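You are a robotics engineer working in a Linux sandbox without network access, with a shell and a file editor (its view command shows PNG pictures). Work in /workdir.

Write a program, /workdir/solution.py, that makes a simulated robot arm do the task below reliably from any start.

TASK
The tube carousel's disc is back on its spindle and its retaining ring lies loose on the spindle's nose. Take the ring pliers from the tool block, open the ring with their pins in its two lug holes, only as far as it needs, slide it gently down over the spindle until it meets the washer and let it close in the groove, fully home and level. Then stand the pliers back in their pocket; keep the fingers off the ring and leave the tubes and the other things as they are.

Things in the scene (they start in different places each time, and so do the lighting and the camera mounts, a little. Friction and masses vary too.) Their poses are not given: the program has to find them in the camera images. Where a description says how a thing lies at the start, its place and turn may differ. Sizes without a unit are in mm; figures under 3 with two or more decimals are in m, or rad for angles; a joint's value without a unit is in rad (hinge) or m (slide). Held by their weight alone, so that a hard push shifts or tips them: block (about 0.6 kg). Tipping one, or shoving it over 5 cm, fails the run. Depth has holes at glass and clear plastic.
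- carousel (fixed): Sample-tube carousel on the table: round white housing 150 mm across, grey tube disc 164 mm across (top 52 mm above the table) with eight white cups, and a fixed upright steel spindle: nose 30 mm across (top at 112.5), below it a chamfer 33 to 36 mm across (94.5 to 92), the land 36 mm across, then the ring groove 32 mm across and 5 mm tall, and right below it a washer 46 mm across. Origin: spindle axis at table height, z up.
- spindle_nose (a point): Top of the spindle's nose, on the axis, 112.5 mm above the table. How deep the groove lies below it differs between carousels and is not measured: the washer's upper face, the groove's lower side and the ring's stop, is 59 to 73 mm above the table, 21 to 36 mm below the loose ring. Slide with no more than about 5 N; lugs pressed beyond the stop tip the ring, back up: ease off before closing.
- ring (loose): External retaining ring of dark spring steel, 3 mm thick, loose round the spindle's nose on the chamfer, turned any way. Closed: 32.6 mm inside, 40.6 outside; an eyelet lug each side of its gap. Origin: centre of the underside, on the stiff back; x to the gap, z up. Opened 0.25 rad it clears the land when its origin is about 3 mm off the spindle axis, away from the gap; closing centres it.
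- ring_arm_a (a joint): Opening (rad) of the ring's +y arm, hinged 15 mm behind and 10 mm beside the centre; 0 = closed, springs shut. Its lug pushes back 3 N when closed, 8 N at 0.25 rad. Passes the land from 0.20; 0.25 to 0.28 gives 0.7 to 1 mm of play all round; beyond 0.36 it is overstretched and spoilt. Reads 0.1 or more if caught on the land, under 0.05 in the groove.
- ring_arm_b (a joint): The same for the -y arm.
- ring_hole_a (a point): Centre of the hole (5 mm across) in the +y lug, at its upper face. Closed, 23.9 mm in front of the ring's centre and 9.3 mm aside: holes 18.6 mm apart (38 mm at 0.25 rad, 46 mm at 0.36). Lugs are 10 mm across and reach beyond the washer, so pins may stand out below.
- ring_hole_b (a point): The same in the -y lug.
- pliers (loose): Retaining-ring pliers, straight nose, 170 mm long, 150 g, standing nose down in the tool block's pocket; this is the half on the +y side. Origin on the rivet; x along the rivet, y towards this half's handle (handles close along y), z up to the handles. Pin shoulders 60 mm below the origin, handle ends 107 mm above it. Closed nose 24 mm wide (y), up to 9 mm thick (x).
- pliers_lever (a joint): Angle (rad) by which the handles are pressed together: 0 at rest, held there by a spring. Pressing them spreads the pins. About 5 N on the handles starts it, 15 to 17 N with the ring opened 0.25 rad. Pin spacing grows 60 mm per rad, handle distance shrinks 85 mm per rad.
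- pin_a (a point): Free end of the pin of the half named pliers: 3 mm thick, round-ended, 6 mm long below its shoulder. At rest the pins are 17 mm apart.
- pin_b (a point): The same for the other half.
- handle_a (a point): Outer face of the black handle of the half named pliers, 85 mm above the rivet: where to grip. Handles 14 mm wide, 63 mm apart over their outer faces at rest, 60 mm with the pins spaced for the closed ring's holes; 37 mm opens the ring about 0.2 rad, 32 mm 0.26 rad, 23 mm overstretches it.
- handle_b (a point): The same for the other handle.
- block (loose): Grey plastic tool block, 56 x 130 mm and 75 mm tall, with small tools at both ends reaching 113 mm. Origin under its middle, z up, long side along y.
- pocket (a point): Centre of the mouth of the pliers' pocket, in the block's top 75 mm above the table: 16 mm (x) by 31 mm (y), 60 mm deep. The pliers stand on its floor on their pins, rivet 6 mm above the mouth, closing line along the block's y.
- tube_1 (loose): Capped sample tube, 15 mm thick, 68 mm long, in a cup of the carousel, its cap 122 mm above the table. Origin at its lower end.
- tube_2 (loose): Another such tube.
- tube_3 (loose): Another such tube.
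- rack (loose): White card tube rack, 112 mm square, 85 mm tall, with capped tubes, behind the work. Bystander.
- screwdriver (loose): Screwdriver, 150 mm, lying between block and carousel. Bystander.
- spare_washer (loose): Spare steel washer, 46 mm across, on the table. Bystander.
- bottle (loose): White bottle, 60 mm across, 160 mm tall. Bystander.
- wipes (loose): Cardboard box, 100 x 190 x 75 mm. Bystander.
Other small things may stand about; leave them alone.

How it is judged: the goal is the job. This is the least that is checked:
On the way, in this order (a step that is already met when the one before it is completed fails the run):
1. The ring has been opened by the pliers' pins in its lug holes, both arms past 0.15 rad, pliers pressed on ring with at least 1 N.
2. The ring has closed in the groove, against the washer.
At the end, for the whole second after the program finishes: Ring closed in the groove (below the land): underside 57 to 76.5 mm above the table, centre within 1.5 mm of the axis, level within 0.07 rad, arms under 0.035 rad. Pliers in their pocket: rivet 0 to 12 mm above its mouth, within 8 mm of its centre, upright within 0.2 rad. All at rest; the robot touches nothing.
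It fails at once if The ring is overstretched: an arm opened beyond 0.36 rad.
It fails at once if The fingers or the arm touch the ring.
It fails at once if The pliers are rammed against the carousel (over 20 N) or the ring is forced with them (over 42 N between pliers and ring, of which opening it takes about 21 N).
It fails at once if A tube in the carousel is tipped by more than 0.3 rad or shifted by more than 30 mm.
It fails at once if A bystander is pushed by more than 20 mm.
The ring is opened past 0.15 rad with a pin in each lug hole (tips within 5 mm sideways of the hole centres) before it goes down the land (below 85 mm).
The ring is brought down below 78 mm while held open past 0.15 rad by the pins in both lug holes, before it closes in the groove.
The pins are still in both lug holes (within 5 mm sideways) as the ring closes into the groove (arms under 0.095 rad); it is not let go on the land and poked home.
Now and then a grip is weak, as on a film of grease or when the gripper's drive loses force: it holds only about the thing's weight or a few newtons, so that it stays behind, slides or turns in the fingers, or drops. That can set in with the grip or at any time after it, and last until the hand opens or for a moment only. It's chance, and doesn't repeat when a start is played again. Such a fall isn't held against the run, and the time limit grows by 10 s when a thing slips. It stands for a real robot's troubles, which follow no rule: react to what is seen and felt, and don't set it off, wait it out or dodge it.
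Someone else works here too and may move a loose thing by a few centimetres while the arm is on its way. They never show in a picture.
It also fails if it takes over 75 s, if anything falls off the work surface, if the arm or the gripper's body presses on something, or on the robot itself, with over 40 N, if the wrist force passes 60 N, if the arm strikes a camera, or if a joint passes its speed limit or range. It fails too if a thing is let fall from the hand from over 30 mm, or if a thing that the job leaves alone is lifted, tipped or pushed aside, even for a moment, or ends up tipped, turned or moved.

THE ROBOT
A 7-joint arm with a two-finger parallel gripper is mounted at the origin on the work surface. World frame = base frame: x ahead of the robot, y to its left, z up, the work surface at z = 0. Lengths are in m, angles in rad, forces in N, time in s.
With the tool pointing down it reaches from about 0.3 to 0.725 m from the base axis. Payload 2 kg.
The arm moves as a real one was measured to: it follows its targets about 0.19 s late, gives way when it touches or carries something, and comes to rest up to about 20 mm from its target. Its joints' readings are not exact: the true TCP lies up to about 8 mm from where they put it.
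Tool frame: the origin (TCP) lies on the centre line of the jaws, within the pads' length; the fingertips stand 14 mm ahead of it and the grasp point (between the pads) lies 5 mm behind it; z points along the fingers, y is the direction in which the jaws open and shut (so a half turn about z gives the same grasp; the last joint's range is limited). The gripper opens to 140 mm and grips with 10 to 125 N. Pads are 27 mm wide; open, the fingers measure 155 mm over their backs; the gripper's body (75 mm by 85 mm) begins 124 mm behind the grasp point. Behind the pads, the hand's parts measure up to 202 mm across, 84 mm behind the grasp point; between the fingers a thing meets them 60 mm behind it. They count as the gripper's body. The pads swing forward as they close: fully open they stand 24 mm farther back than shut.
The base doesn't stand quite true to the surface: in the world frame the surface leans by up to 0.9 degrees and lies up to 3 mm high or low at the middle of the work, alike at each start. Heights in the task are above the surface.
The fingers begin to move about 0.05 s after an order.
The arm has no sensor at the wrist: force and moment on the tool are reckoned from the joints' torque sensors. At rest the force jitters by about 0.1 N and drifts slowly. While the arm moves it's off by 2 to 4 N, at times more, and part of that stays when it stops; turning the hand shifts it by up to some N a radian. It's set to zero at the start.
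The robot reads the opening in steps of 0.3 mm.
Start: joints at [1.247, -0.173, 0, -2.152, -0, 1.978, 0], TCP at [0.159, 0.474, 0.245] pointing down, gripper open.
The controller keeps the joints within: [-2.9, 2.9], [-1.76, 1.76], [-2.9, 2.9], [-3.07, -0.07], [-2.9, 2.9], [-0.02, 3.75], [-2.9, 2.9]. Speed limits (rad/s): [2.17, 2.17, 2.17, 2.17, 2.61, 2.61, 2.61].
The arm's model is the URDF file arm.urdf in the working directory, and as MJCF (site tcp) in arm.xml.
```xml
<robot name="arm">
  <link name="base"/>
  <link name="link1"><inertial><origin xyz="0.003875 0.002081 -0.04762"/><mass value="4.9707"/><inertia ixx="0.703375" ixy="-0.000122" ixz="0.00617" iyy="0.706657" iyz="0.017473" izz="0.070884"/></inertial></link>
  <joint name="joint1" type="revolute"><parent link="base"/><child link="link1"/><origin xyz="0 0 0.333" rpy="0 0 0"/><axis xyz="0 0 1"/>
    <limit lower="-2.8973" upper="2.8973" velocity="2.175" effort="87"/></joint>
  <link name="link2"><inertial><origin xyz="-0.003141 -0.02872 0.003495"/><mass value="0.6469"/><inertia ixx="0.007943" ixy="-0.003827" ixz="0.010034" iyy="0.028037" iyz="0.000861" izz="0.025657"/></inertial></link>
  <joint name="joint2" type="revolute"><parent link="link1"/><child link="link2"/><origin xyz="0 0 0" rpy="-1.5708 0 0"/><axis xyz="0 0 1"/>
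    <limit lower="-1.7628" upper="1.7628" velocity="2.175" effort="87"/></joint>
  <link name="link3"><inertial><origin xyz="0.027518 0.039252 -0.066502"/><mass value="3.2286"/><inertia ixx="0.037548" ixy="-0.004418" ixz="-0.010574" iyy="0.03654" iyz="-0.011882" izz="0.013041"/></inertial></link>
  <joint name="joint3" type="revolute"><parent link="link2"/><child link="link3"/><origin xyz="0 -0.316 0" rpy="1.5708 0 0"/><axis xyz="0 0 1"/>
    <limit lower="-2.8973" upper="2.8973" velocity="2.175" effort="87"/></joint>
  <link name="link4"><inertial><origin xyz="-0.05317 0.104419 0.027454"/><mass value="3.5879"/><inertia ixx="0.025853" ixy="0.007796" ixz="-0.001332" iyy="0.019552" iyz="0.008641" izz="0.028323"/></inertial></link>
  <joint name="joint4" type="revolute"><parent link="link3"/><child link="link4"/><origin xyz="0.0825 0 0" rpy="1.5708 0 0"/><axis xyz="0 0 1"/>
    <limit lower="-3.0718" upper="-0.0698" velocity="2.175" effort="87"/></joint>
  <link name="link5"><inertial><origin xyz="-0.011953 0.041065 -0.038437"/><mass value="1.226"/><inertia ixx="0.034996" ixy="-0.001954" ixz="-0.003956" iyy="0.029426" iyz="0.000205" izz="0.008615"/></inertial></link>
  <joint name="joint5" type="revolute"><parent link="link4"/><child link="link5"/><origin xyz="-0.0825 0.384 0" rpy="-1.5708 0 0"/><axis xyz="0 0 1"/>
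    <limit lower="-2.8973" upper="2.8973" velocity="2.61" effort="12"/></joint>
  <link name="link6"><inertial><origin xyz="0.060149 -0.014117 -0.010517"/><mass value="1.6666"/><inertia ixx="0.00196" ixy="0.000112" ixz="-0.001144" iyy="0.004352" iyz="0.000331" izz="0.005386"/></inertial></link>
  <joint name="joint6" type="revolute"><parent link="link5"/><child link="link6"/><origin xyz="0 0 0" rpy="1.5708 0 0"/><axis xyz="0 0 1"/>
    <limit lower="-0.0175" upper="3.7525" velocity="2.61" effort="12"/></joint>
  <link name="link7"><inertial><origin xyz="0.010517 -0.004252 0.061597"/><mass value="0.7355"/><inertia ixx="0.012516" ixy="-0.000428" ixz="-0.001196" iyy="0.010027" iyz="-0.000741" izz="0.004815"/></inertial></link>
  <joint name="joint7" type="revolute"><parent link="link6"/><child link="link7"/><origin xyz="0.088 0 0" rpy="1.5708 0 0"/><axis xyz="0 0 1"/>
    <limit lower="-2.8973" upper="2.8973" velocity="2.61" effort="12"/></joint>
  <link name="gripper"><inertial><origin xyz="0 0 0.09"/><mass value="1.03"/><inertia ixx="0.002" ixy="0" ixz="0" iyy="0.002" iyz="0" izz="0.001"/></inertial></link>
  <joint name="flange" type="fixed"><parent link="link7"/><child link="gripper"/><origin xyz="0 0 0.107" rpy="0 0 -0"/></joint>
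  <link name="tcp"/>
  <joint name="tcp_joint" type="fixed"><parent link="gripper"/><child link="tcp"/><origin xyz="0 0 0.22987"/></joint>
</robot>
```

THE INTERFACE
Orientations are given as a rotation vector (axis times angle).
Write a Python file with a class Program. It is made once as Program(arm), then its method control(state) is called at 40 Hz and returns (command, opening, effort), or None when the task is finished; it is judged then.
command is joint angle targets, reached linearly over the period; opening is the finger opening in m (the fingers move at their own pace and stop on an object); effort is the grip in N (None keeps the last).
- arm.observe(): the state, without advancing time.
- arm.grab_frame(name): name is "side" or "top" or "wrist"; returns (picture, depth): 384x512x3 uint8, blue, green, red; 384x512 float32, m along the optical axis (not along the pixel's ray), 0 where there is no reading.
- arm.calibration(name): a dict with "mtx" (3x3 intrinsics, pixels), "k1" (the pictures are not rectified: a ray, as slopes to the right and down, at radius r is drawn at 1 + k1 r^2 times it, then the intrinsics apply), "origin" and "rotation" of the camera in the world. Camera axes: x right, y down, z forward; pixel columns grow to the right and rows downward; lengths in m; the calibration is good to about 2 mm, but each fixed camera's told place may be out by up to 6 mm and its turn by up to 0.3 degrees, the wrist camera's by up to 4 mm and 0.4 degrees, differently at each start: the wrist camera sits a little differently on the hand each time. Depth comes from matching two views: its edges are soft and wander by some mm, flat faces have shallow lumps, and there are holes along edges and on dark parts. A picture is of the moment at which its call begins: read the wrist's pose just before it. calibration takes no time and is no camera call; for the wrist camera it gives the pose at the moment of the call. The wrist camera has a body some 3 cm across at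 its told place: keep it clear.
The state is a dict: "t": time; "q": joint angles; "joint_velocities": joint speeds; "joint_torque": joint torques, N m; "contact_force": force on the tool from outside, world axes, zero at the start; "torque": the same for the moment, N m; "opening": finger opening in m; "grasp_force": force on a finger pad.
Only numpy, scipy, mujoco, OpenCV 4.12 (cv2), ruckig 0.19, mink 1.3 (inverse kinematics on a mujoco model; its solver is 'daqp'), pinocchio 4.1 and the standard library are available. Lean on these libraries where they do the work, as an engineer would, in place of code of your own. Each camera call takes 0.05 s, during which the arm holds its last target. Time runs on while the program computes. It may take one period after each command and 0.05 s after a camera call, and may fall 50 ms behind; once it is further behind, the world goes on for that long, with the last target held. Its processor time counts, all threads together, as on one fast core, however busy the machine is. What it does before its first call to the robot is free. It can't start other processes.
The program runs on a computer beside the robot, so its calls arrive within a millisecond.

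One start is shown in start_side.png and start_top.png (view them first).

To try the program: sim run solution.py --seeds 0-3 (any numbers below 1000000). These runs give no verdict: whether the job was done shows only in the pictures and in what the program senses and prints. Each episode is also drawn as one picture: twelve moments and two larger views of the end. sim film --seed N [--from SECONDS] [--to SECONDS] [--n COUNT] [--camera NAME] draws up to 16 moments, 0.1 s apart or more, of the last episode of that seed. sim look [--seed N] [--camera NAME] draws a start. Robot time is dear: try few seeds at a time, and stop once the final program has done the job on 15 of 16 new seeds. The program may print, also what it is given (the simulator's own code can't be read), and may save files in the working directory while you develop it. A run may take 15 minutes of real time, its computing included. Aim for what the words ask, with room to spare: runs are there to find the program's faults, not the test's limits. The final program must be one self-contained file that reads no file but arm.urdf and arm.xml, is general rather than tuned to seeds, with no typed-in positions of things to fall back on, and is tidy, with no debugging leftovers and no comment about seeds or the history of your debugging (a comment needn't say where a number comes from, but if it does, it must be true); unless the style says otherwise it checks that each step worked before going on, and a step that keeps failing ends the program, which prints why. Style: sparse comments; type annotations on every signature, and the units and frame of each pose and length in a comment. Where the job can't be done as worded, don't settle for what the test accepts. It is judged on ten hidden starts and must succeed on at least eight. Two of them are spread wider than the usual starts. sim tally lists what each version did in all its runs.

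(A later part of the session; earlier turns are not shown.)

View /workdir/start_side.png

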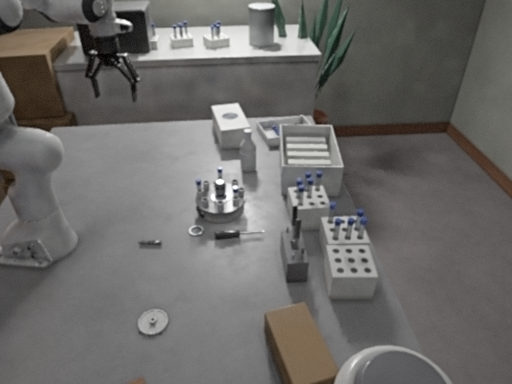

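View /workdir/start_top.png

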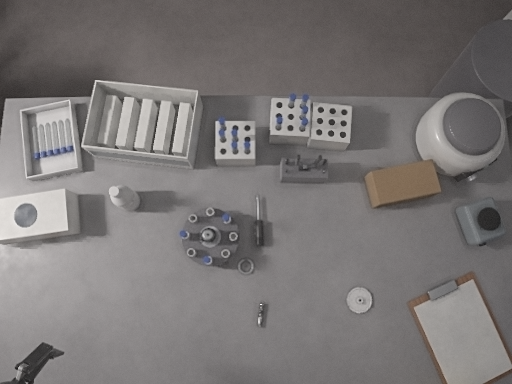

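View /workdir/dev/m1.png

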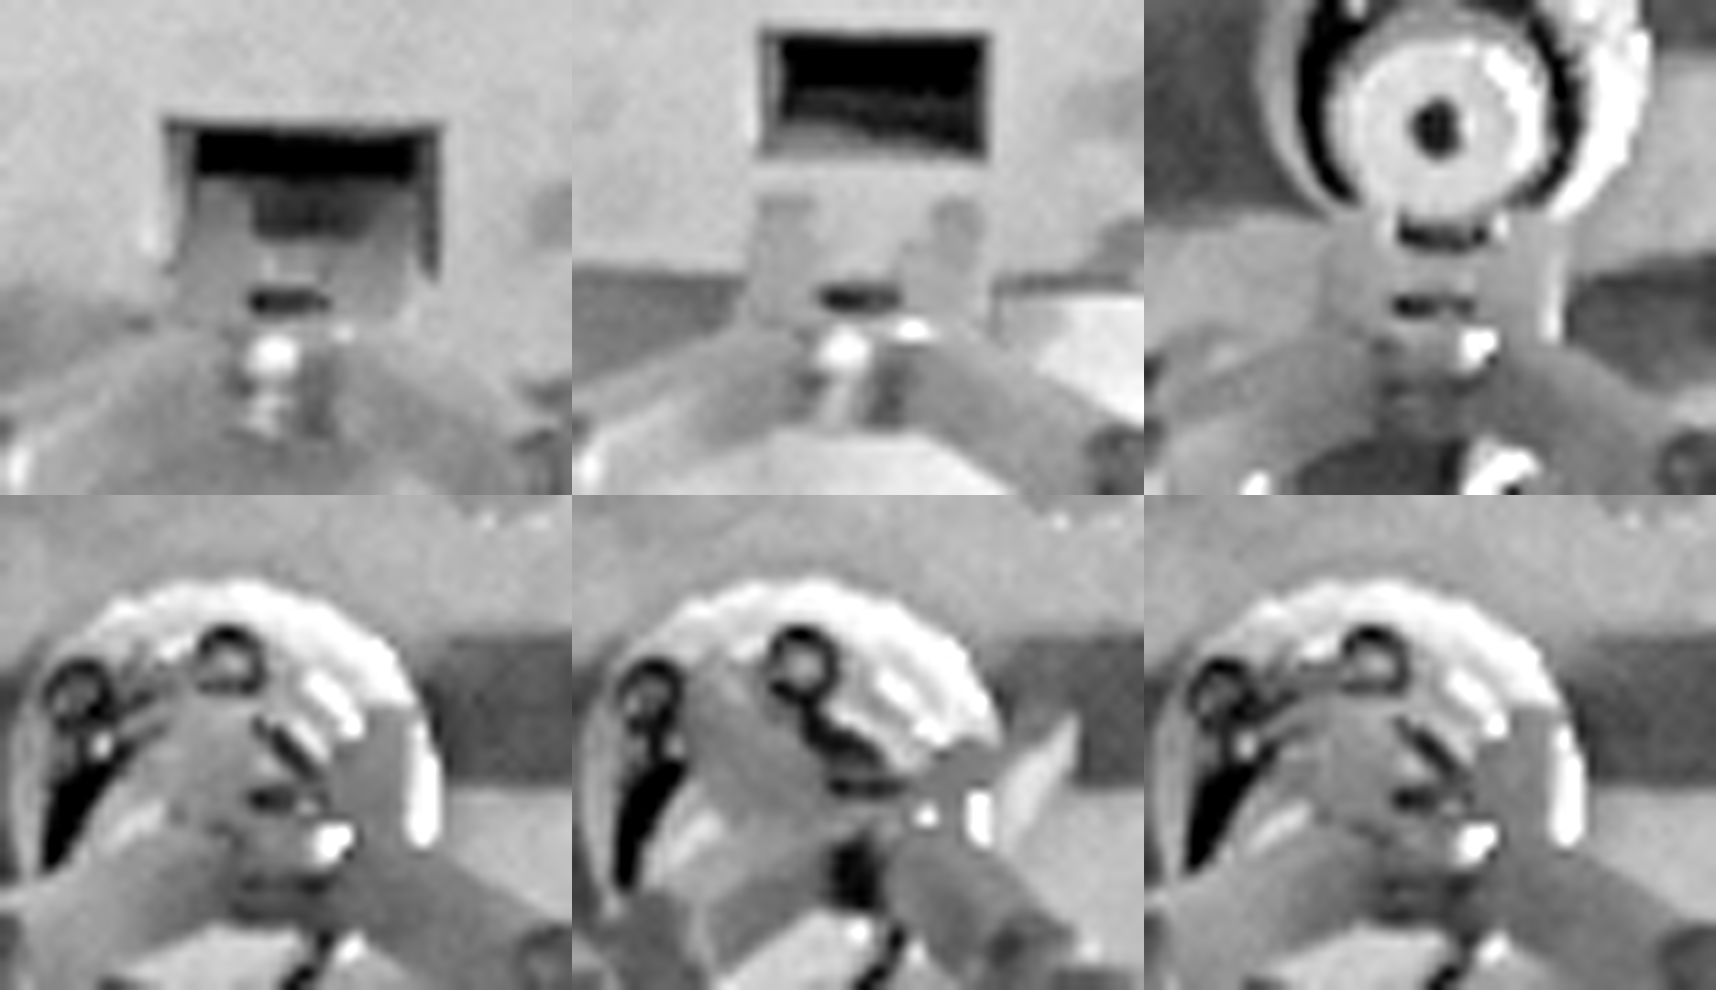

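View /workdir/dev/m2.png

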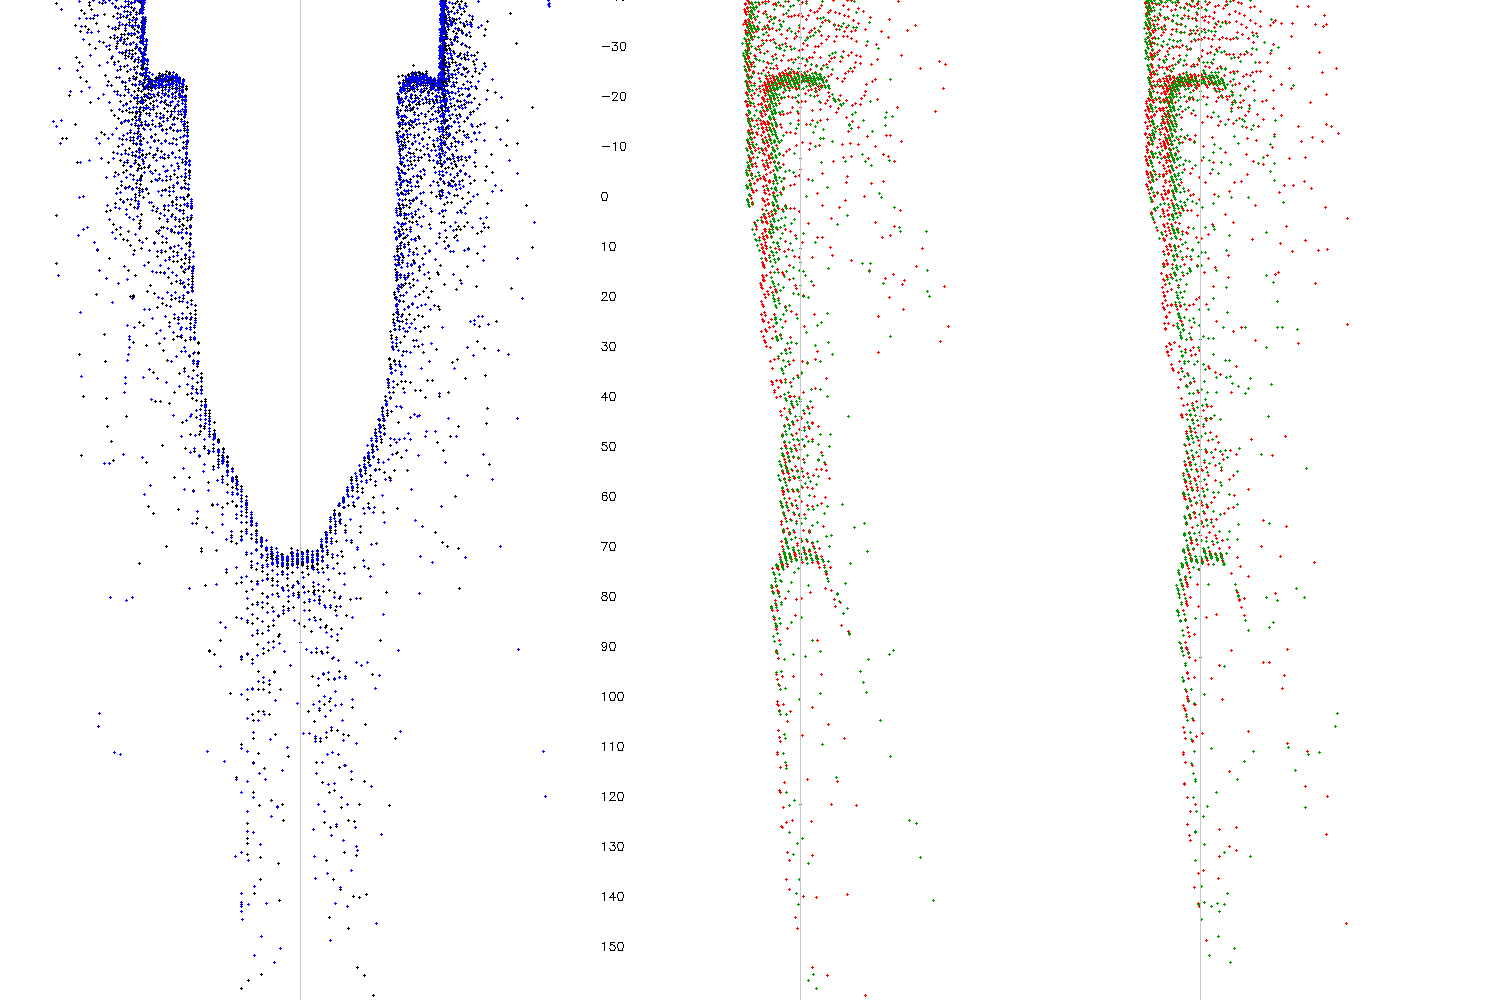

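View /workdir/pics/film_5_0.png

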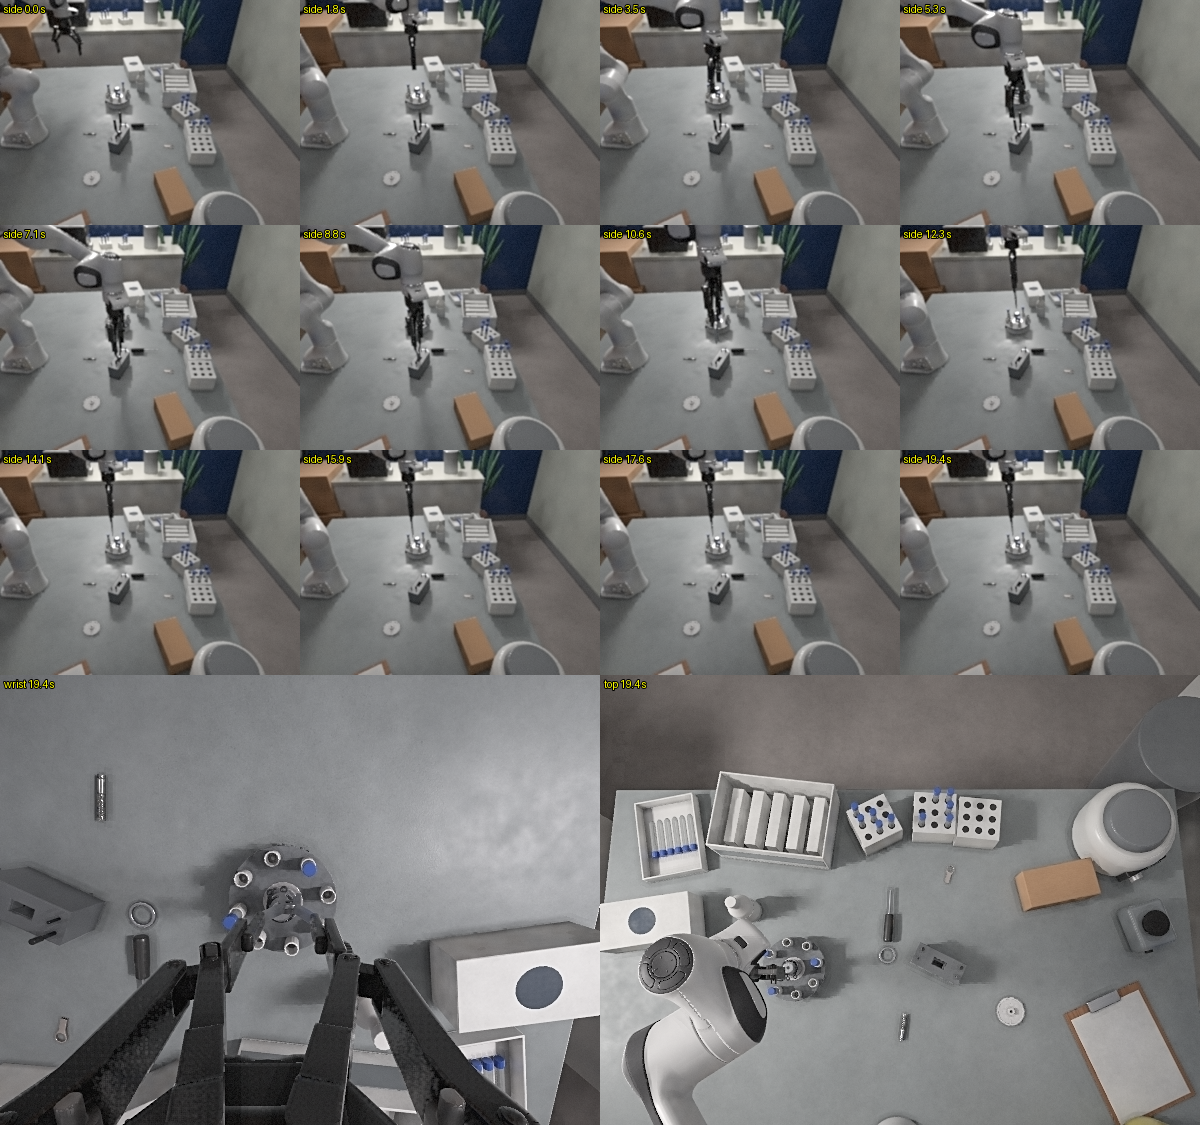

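```bash
cd /workdir; cat > solution.py <<'E'
"""Fit the carousel's retaining ring with the ring pliers and put the pliers back.

Units: m, rad, N, s. Points are in the world (base) frame, as the joint readings and the told
camera poses put it, unless marked as tool frame. A pose is the TCP's [x, y, z, yaw, pitch, roll]
in the world frame; its angles are zero with the fingers pointing down and tool x along world x.
"""
from __future__ import annotations

from collections import deque
from collections.abc import Callable, Generator, Iterator, Sequence
from dataclasses import dataclass
from typing import Any, TypeVar

import cv2
import mink
import mujoco
import numpy as np
import ruckig
from scipy import ndimage
from scipy.spatial.transform import Rotation

Array = np.ndarray
State = dict[str, Any]
T = TypeVar("T")
Steps = Generator[None, None, T]  # yields once per control period

DT = 0.025  # s
DOWN = np.diag([1.0, -1.0, -1.0])
Z = np.array([0.0, 0.0, 1.0])

# Heights above the table, m.
NOSE_TOP = 0.1125
RING_TOP = 0.0975
BLOCK_TOP = 0.075
POCKET_FLOOR = 0.015
TRAVEL_HEIGHT = 0.185  # of the pins; clears the bottle

HOLE = np.array([0.0239, 0.0093])  # m, ring frame, ring closed
BLOCK_HALF = np.array([0.028, 0.065])  # m, block frame
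PLIERS_LENGTH = 0.173  # m, pin tips to handle ends
GRIP_REACH = 0.146  # m, pin tips to TCP

# Finger openings, m.
CLEAR = 0.095
HOLD = 0.060
SPREAD = 0.032
EFFORT = 40.0  # N


class StepFailed(Exception):
    """A step did not work; the message says why."""


def rotation(pose: Array) -> Array:
    """Tool axes in the world frame."""
    return Rotation.from_euler("ZYX", pose[3:]).as_matrix() @ DOWN


def heading(yaw: float) -> Array:
    return np.array([np.cos(yaw), np.sin(yaw), 0.0])


def nearest_half_turn(yaw: float, reference: float) -> float:
    return reference + (yaw - reference + np.pi / 2) % np.pi - np.pi / 2


def azimuth(point: Array) -> float:
    return float(np.arctan2(point[1], point[0]))


class Servo:
    """Makes the compliant arm track a joint reference by offsetting its targets.

    The gains and torques below were identified from the arm's motion. The torque at which each
    joint slides, either way, is learnt while the arm moves freely and is fed forward.
    """

    JOINT_K = np.array([40.0, 30, 50, 25, 35, 25, 10])  # N m / rad
    JOINT_D = np.array([5.2, 6.4, 7.0, 5.6, 4.2, 2.6, 1.25])  # N m s / rad
    FLANGE_K = np.array([400.0, 400, 400, 15, 15, 15])  # N / m, N m / rad
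    FLANGE_D = np.array([37.0, 37, 37, 2, 2, 2])  # N s / m, N m s / rad
    FRICTION = np.array([0.86, 1.0, 0.74, 0.8, 0.73, 0.73, 0.32])  # N m
    BIAS = np.array([0.07, -1.27, -0.09, 1.0, 0.17, 0.09, 0.0])  # N m
    DELAY = 0.065  # s
    DEAD_BAND = 0.0003  # rad

    def __init__(self, model: mujoco.MjModel, state: State) -> None:
        self.model, self.data = model, mujoco.MjData(model)
        start = [(state["t"] - 1.0, state["q"].copy()), (state["t"] - DT, state["q"].copy())]
        self.references, self.targets = deque(start, 12), deque(start, 12)
        self.forward, self.backward = self.BIAS + self.FRICTION, self.BIAS - self.FRICTION
        self.speed = np.zeros(7)
        self.last = (state["t"] - DT, np.zeros(7))
        self.learning = True
        self.due = state["q"].copy()  # where the joints should be now

    @staticmethod
    def recall(history: deque, t: float) -> Array:
        times, values = zip(*history)
        return np.array([np.interp(t, times, column) for column in np.transpose(values)])

    def step(self, state: State, reference: Array) -> Array:
        t, q, qd = state["t"], state["q"], state["joint_velocities"]
        speed = (reference - self.references[-1][1]) / DT
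        acceleration = np.clip((speed - self.speed) / DT, -8, 8)
        self.speed = speed
        self.references.append((t, reference))
        self.due = self.recall(self.references, t - self.DELAY - DT)
        error = self.due - q

        self.data.qpos[:] = q
        mujoco.mj_forward(self.model, self.data)
        jac, mass = np.zeros((6, 7)), np.zeros((7, 7))
        mujoco.mj_jacBody(self.model, self.data, jac[:3], jac[3:], self.model.body("gripper").id)
        mujoco.mj_fullM(self.model, self.data, mass)
        stiffness = np.diag(self.JOINT_K) + jac.T * self.FLANGE_K @ jac
        damping = np.diag(self.JOINT_D) + jac.T * self.FLANGE_D @ jac

        last_t, last_qd = self.last
        self.last = (t, qd)
        if self.learning:
            sliding = (stiffness @ (self.recall(self.targets, t - self.DELAY) - q) - damping @ qd
                       - mass @ (qd - last_qd) / max(t - last_t, DT))
            self.forward += 0.15 * (np.minimum(qd, last_qd) > 0.002) * (sliding - self.forward)
            self.backward += 0.15 * (np.maximum(qd, last_qd) < -0.002) * (sliding - self.backward)
            stuck = (abs(qd) < 0.002) & (abs(error) > 0.7 * self.DEAD_BAND)
            nudge = 0.3 * DT * stuck * np.sign(error)
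            self.forward = np.clip(self.forward + np.maximum(nudge, 0), self.BIAS - 2.5, self.BIAS + 3)
            self.backward = np.clip(self.backward + np.minimum(nudge, 0), self.BIAS - 3, self.forward)

        predicted = error + 0.06 * (speed - qd) * (abs(speed) < 0.01)
        way = np.clip(speed / 0.001 + predicted / self.DEAD_BAND, -1, 1)
        torque = (damping @ speed + mass @ acceleration
                  + (1 + way) / 2 * self.forward + (1 - way) / 2 * self.backward)
        target = reference + np.linalg.solve(stiffness, torque)
        self.targets.append((t + DT, target))
        return target


@dataclass
class Shot:
    """One camera frame; the camera's and the tool's poses are in the world frame."""

    grey: Array
    depth: Array
    rays: Array  # per pixel, camera frame, z = 1
    matrix: Array
    k1: float
    origin: Array
    axes: Array
    tcp: Array
    tool: Array

    def cloud(self, stride: int = 1) -> Array:
        depth, rays = self.depth[::stride, ::stride], self.rays[::stride, ::stride]
        valid = depth > 0
        return (rays[valid] * depth[valid, None]) @ self.axes.T + self.origin

    def pixels(self, points: Array) -> Array:
        local = (points - self.origin) @ self.axes
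        slope = local[..., :2] / local[..., 2:]
        slope = slope * (1 + self.k1 * (slope**2).sum(-1, keepdims=True))
        return (slope * self.matrix[0, 0] + self.matrix[:2, 2]).astype(np.float32)

    def sample(self, points: Array) -> tuple[Array, Array]:
        """Brightness at a grid of points, and how far the seen surface lies behind each (m)."""
        pixels = self.pixels(points)
        depth = cv2.remap(self.depth, pixels, None, cv2.INTER_NEAREST)
        behind = np.where(depth > 0, depth - (points - self.origin) @ self.axes[:, 2], np.nan)
        return cv2.remap(self.grey, pixels, None, cv2.INTER_CUBIC), behind


def grid(half: float, step: float) -> Array:
    """Level square grid of offsets (m) about zero, indexed [x, y]."""
    n = round(half / step)
    x, y = np.mgrid[-n:n + 1, -n:n + 1] * step
    return np.stack([x, y, np.zeros_like(x)], -1)


def share(image: Array, mask: Array) -> Array:
    """Mean of the image under the mask, for every placing of the mask."""
    kernel = (mask / mask.sum()).astype(np.float32)
    return cv2.filter2D(image.astype(np.float32), -1, kernel, borderType=cv2.BORDER_REPLICATE)


def peak(score: Array) -> tuple[int, ...]:
    return np.unravel_index(np.argmax(score), score.shape)


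def fit_table(points: Array) -> Array:
    """The table's plane as (a, b, c) of z = a x + b y + c."""
    terms, plane = np.c_[points[:, :2], np.ones(len(points))], np.zeros(3)
    for band in (0.025, 0.012, 0.005):
        near = abs(points[:, 2] - terms @ plane) < band
        plane = np.linalg.lstsq(terms[near], points[near, 2], rcond=None)[0]
    return plane


def best_block(inside: Array, outside: Array, step: float,
               yaws: Array) -> tuple[float, tuple[int, ...], float]:
    """Score (2 at best), cell and yaw of the block's outline in two evidence maps."""
    offsets, found = grid(0.084, step), []
    for yaw in yaws:
        beyond = np.maximum(abs(offsets @ heading(yaw)) - BLOCK_HALF[0],
                            abs(offsets @ heading(yaw + np.pi / 2)) - BLOCK_HALF[1])
        score = share(inside, beyond < 0) + share(outside, (beyond > 0) & (beyond < 0.014))
        found.append((float(score.max()), peak(score), float(yaw)))
    return max(found)


def survey(shot: Shot) -> tuple[Array, Array, float]:
    """Rough carousel and block origins and the block's yaw, from the top camera."""
    step, corner, shape = 0.004, np.array([0.22, -0.56]), (150, 280)
    points = shot.cloud()
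    cells = np.floor((points[:, :2] - corner) / step + 0.5).astype(int)
    within = ((cells >= 0) & (cells < shape)).all(1)
    points, cells = points[within], cells[within]
    plane = fit_table(points[::7])
    height = np.full(shape, -1.0)
    np.maximum.at(height, tuple(cells.T), points[:, 2] - points[:, :2] @ plane[:2] - plane[2])

    def on_table(cell: tuple[int, ...]) -> Array:
        xy = corner + step * np.array(cell)
        return np.r_[xy, xy @ plane[:2] + plane[2]]

    radius = np.linalg.norm(grid(0.108, step), axis=-1)
    disc = (share((height > 0.04) & (height < 0.09), (radius > 0.025) & (radius < 0.076))
            + share(height < 0.025, (radius > 0.088) & (radius < 0.105))
            + 0.5 * share(height > 0.085, radius < 0.015))
    handles = ndimage.maximum_filter(height, 25) > 0.1
    score, cell, yaw = best_block((height > 0.055) & handles, height < 0.05, step,
                                  np.radians(np.arange(-90, 90, 7.5)))
    if disc.max() < 1.7 or score < 1.5:
        raise StepFailed("the top camera does not show both the carousel and the tool block")
    return on_table(peak(disc)), on_table(cell), yaw


def locate_block(shot: Shot, mouth: Array, yaw: float) -> tuple[Array, float]:
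    """Centre of the pocket's mouth and the block's yaw, given rough ones."""
    points = shot.cloud(2)
    near = (np.linalg.norm(points[:, :2] - mouth[:2], axis=1) < 0.07) & (abs(points[:, 2] - mouth[2]) < 0.014)
    if near.sum() < 100:
        raise StepFailed("the tool block is not where it was")
    mouth = np.r_[mouth[:2], np.median(points[near, 2])]
    for half, step, turns in ((0.15, 0.003, np.arange(-0.6, 0.61, 0.06)),
                              (0.09, 0.001, np.arange(-0.045, 0.046, 0.015))):
        cells = mouth + grid(half, step)
        behind = shot.sample(cells)[1]
        top = np.where(np.isnan(behind) | (behind < -0.006), 0.5, behind < 0.015)
        score, cell, yaw = best_block(top, 1 - top, step, yaw + turns)
        mouth = cells[cell]
    if score < 1.5:
        raise StepFailed("the tool block is not seen clearly")
    return mouth, yaw


def locate_handles(points: Array, axes: Array, ends: Array) -> Array:
    """Both handle ends (-y first), given their rough middle and axes with z up the handles."""
    local = (points - ends) @ axes
    local = local[(abs(local) < [0.025, 0.045, 0.012]).all(1)]
    found = []
    for side in (-1, 1):
        handle = local[side * local[:, 1] > 0.008]
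        if len(handle) < 25:
            raise StepFailed("the pliers' handles are not seen")
        top = np.percentile(handle[:, 2], 85)
        found.append(np.r_[handle[handle[:, 2] > top - 0.004, :2].mean(0), top])
    return np.array(found) @ axes.T + ends


def locate_spindle(shots: Sequence[Shot], nose: Array) -> Array:
    """Centre of the spindle's top face, given a rough one: by depth, then by its dark centre hole."""
    points = np.vstack([shot.cloud(2) for shot in shots])
    for reach, band in ((0.035, 0.010), (0.020, 0.004), (0.010, 0.003)):
        top = points[(np.linalg.norm(points[:, :2] - nose[:2], axis=1) < reach)
                     & (abs(points[:, 2] - nose[2]) < band)]
        if len(top) < 10:
            raise StepFailed("the spindle's nose is not seen")
        nose = np.r_[top[:, :2].mean(0), np.median(top[:, 2])]
    step = 0.00025
    cells = nose + grid(0.012, step)
    picture = np.mean([np.log(shot.sample(cells)[0].clip(5)) for shot in shots], 0)
    radius = np.linalg.norm(grid(0.006, step), axis=-1)
    score = share(picture, (radius > 0.0035) & (radius < 0.006)) - share(picture, radius < 0.003)
    score = ndimage.gaussian_filter(score, 2) * (np.linalg.norm(cells - nose, axis=-1) < 0.005)
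    return cells[peak(score)]


def locate_ring(shots: Sequence[Shot], centre: Array) -> tuple[Array, float, float]:
    """Midpoint of the closed ring's holes, the gap's direction and the contrast of the eyelets.

    centre is the point of the spindle's axis level with the ring's upper face.
    """
    step, half = 0.00025, 0.036
    greys, behinds = zip(*(shot.sample(centre + grid(half, step)) for shot in shots))
    picture = np.log(np.clip(greys, 5, None)).mean(0)
    level = np.where(np.isnan(behinds), 0.6, np.abs(behinds) < 0.012).mean(0)
    radius = np.linalg.norm(grid(0.007, step), axis=-1)
    eyelet = (radius > 0.0027) & (radius < 0.0048)
    around = (share(picture, radius < 0.002) + share(picture, (radius > 0.0055) & (radius < 0.007))) / 2
    contrast = around - share(picture, eyelet)

    def pair(image: Array, shifts: Array, gaps: Array) -> Array:
        turns = np.exp(1j * gaps)[:, None] * (HOLE[0] + 1j * HOLE[1] * np.array([-1, 1]))
        holes = (shifts[:, 0] + 1j * shifts[:, 1])[:, None, None] + turns
        cells = (np.array([holes.real, holes.imag]) + half) / step
        return ndimage.map_coordinates(image, cells, order=1).mean(-1)

    gaps = np.radians(np.arange(0, 360, 2.0))
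    rough = pair(contrast + 0.5 * share(level, eyelet), grid(0.0015, 0.0005).reshape(-1, 3), gaps)
    gaps = gaps[peak(rough)[1]] + np.radians(np.arange(-6, 6.1, 0.5))
    shifts = grid(0.002, 0.0002).reshape(-1, 3)
    fine = pair(contrast, shifts, gaps)
    i, j = peak(fine - 0.01 * (shifts**2).sum(1, keepdims=True) / 0.001**2)
    return centre + shifts[i] + HOLE[0] * heading(gaps[j]), float(gaps[j]), float(fine[i, j])


#TIPS


class Program:
    def __init__(self, arm: Any) -> None:
        self.arm = arm
        self.model = mujoco.MjModel.from_xml_path("arm.xml")
        self.data = mujoco.MjData(self.model)
        self.configuration = mink.Configuration(self.model)
        self.reach = mink.FrameTask("tcp", "site", 1.0, 1.0)
        self.elbow = mink.PostureTask(self.model, np.array([0, 0, 0.03, 0, 0, 0, 0]))
        self.elbow.set_target(np.zeros(7))
        self.limits = [mink.ConfigurationLimit(self.model, min_distance_from_limits=0.08)]
        self.rays: dict[str, Array] = {}
        self.state = arm.observe()
        self.configuration.update(self.state["q"])
        self.servo = Servo(self.model, self.state)
        tcp, tool = self.forward(self.state["q"])
        self.pose = np.r_[tcp, Rotation.from_matrix(tool @ DOWN).as_euler("ZYX")]  # the reference
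        self.opening = CLEAR
        self.up = Z  # the table's normal
        self.steps = self.job()

    def control(self, state: State) -> tuple[Array, float, float] | None:
        self.state = state
        try:
            next(self.steps)
        except StopIteration:
            return None
        except StepFailed as failure:
            print(f"Stopped: {failure}.")
            return None
        self.reach.set_target(mink.SE3.from_rotation_and_translation(
            mink.SO3.from_matrix(rotation(self.pose)), self.pose[:3]))
        for _ in range(2):
            change = mink.solve_ik(self.configuration, [self.reach, self.elbow], 1.0, "daqp", 1e-5,
                                   limits=self.limits)
            self.configuration.integrate_inplace(change / max(1.0, abs(change).max() / 0.04), 1.0)
        return self.servo.step(self.arm.observe(), self.configuration.q), self.opening, EFFORT

    def forward(self, q: Array) -> tuple[Array, Array]:
        """TCP position and tool axes in the world frame."""
        self.data.qpos[:] = q
        mujoco.mj_kinematics(self.model, self.data)
        site = self.data.site("tcp")
        return site.xpos.copy(), site.xmat.reshape(3, 3).copy()

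    def shoot(self, camera: str = "wrist") -> Shot:
        tcp, tool = self.forward(self.arm.observe()["q"])
        told = self.arm.calibration(camera)
        picture, depth = self.arm.grab_frame(camera)
        if camera not in self.rays:
            rows, columns = np.indices(depth.shape, np.float32)
            slopes = cv2.undistortPoints(np.dstack([columns, rows]).reshape(-1, 1, 2), told["mtx"],
                                         np.array([told["k1"], 0, 0, 0]))
            self.rays[camera] = np.dstack([slopes.reshape(*depth.shape, 2), np.ones_like(depth)])
        return Shot(cv2.cvtColor(picture, cv2.COLOR_BGR2GRAY).astype(np.float32), depth, self.rays[camera],
                    told["mtx"], told["k1"], told["origin"],
                    Rotation.from_rotvec(told["rotation"]).as_matrix(), tcp, tool)

    def wait(self, seconds: float) -> Steps[None]:
        for _ in range(round(seconds / DT)):
            yield

    def move(self, goal: Array, speed: float = 0.35, acceleration: float = 0.9) -> Steps[None]:
        """Straight move to a pose; speed in m/s and acceleration in m/s^2."""
        request, path = ruckig.InputParameter(6), ruckig.Trajectory(6)
        request.current_position, request.target_position = self.pose, goal
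        request.max_velocity = [speed] * 3 + [1.2] * 3
        request.max_acceleration = [acceleration] * 3 + [3.0] * 3
        request.max_jerk = [5 * acceleration] * 3 + [15.0] * 3
        request.synchronization = ruckig.Synchronization.Phase
        ruckig.Ruckig(6).calculate(request, path)
        for t in np.arange(DT, path.duration + DT, DT):
            self.pose = np.array(path.at_time(min(t, path.duration))[0])
            yield

    def shifted(self, offset: Array) -> Array:
        return self.pose + np.r_[offset, 0, 0, 0]

    def upright(self, yaw: float) -> Array:
        """Axes with z along the table's normal and x towards yaw."""
        y = np.cross(self.up, heading(yaw))
        y /= np.linalg.norm(y)
        return np.c_[np.cross(y, self.up), y, self.up]

    def hand_at(self, tcp: Array, yaw: float) -> Array:
        return self.pose_of(tcp, self.upright(yaw) @ DOWN, yaw)

    @staticmethod
    def pose_of(tcp: Array, tool: Array, yaw: float) -> Array:
        """Pose whose yaw is counted to the turn nearest the given one."""
        angles = Rotation.from_matrix(tool @ DOWN).as_euler("ZYX")
        angles[0] = yaw + (angles[0] - yaw + np.pi) % (2 * np.pi) - np.pi
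        return np.r_[tcp, angles]

#JOB
E
cat > dev/wrap.py <<'E'
import pickle,time,sys,types,os
src=open('solution.py').read()
mod=types.ModuleType('sol'); sys.modules['sol']=mod; exec(compile(src,'solution.py','exec'),mod.__dict__)
globals().update({k:v for k,v in mod.__dict__.items() if not k.startswith('__')})
np.set_printoptions(precision=4,suppress=True,linewidth=160)
class Logged(mod.Program):
    def __init__(s,arm):
        s.log=[]; s.shots=[]; s.tag=''; s.saved=0
        super().__init__(arm)
        s.id=f"{arm.calibration('top')['origin'][0]*1e6:.0f}"
    def where(s):
        g=s.steps; n=[]
        f=sys._getframe(2)
        while f is not None and f.f_code.co_name!='control': n.append(f.f_code.co_name); f=f.f_back
        return '/'.join(n[::-1])
    def shoot(s,camera='wrist'):
        t=s.arm.observe()['t']; sh=super().shoot(camera); s.shots.append((t,camera,s.where(),sh)); return sh
    def save(s):
        pickle.dump((s.log,[(t,c,w,dict(sh.__dict__,grey=sh.grey.astype(np.uint8))) for t,c,w,sh in s.shots]),open(f'dev/run_{s.id}.pkl','wb')); print('id',s.id)
    def control(s,st):
        try: r=super().control(st)
        except Exception:
            s.save(); raise
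        g=s.steps; n=[]
        while g is not None and hasattr(g,'gi_code'): n.append(g.gi_code.co_name); g=g.gi_yieldfrom
        if r is None: s.save()
        else: s.log.append(dict(st,cmd=r[0],op=r[1],due=s.servo.due,pose=s.pose.copy(),tag='/'.join(n),fw=s.servo.forward.copy(),bw=s.servo.backward.copy()))
        return r
E
cat > dev/p3.py <<'E'
exec(open('dev/wrap.py').read())
class Program(Logged):
    def job(s):
        car,blk,yaw=survey(s.shoot('top')); yield
        nose=car+NOSE_TOP*Z; a=azimuth(nose)
        yield from s.move(s.hand_at(car+.21*Z+.04*heading(a),a)); yield from s.wait(.25)
        sh=[s.shoot(),s.shoot()]; pl=fit_table(sh[0].cloud(4)); s.up=np.r_[-pl[:2],1]; s.up/=np.linalg.norm(s.up)
        nose=locate_spindle(sh,nose); holes,gap,c=locate_ring(sh,nose-s.up*.015); print('up',s.up,'nose',nose,nose-car,'ring',holes-HOLE[0]*heading(gap)-nose,gap,c); yield
        yaw=nearest_half_turn(yaw,azimuth(blk))
        yield from s.move(s.hand_at(blk+.24*Z,yaw)); yield from s.wait(.25)
        sh=s.shoot(); pl=fit_table(sh.cloud(4)); mouth,y2=locate_block(sh,blk+BLOCK_TOP*Z,yaw); H=locate_handles(sh.cloud(),s.upright(y2),mouth+.113*s.up)
        print('up',-pl,'block',mouth-blk,y2-yaw,(H-mouth)@s.upright(y2)); yield
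        g=H.mean(0); g[2]=mouth[2]+.086; y3=azimuth(H[1]-H[0])-np.pi/2
        yield from s.move(s.hand_at(g,y2),.15); yield from s.wait(.2); s.shoot(); s.servo.learning=False
        for o in np.arange(.075,.0599,-.001): s.opening=o; yield
        yield from s.wait(.3); s.shoot()
        yield from s.move(s.shifted(.02*s.up),.05); s.servo.learning=True
        yield from s.move(s.shifted(.15*s.up),.2)
        y=nearest_half_turn(gap,a); print('yaw',y,np.cos(y-gap))
        yield from s.move(s.hand_at(nose+.22*Z,y))
        yield from s.move(s.hand_at(nose+.16*Z+.035*heading(y),y),.15); yield from s.wait(.25)
        sh=[s.shoot(),s.shoot()]; n2=locate_spindle(sh,nose); h2,g2,c=locate_ring(sh,n2-s.up*.015); print('again',n2-nose,h2-holes,g2-gap,c); yield
        p0=s.pose.copy()
        for i in range(24):
            for k in range(3):
                u=(i*3+k+1)/72; w=2*np.pi*u
                s.pose=p0+np.r_[(np.cos(w)-1)*.022*heading(y)+np.sin(w)*np.sin(w/2)*.025*heading(y+np.pi/2),0,0,0]; yield
            s.shoot()
        yield
E
sim run dev/p3.py --seeds 1-3
```

```text
seed 1: ran (17.8 s, 0.17 s of it while the program computed)
  peaks (forces smoothed over 0.04 s; joint_speed as a share of its limit): {'wrist_N': 4.05, 'joint_speed': 0.63}
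  printed:
    up [-0.0018  0.015   0.9999] nose [ 0.4331 -0.3102  0.1103] [ 0.0011 -0.0182  0.1117] ring [ 0.      0.0002 -0.015 ] 4.328416544945937 0.27770572900772095
    up [-0.0237  0.0043  0.0101] block [ 0.018  -0.013   0.0722] -0.09000000000000044 [[-0.0019 -0.0268  0.1126]
     [-0.0017  0.0276  0.113 ]]
    yaw -1.954768762233649 1.0
    again [-0.0064  0.0006 -0.0007] [-0.0064  0.0004 -0.0007] 0.0 0.26263582706451416
    id 392558
seed 2: ran (14.42 s, 0.17 s of it while the program computed)
  peaks (forces smoothed over 0.04 s; joint_speed as a share of its limit): {'wrist_N': 3.24, 'joint_speed': 0.51}
  printed:
    up [-0.0142  0.0016  0.9999] nose [0.4859 0.0963 0.1133] [ 0.0019 -0.0037  0.1112] ring [ 0.0002 -0.     -0.015 ] 2.5918139392115793 0.6220906376838684
    up [-0.0077  0.0062  0.0046] block [-0.001  -0.007   0.0743] -0.07500000000000051 [[ 0.0003 -0.0277  0.1119]
     [-0.0002  0.0268  0.112 ]]
    yaw -0.5497787143782136 -1.0
    again [ 0.0013 -0.0047  0.0001] [ 0.0013 -0.0045  0.0001] 0.0 0.612858772277832
    id 403976
seed 3: ran (17.08 s, 0.26 s of it while the program computed)
  peaks (forces smoothed over 0.04 s; joint_speed as a share of its limit): {'wrist_N': 3.34, 'joint_speed': 0.51}
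  printed:
    up [-0.0021  0.0153  0.9999] nose [ 0.5025 -0.2785  0.1122] [-0.0015 -0.0025  0.119 ] ring [ 0.      0.0002 -0.015 ] 4.97418836818384 0.4988223910331726
    up [-0.0189  0.007   0.0045] block [ 0.008  -0.002   0.0838] 0.044999999999999374 [[-0.0014 -0.0275  0.1123]
     [-0.0018  0.026   0.1126]]
    yaw -1.3089969389957465 1.0
    again [-0.0017 -0.0026 -0.0001] [-0.0017 -0.0029 -0.0001] -0.017453292519943986 0.3582075238227844
    id 417004
seed 1 drawn, picture: /workdir/pics/film_8_1.png
seed 2 drawn, picture: /workdir/pics/film_8_2.png
seed 3 drawn, picture: /workdir/pics/film_8_3.png
3 run
```

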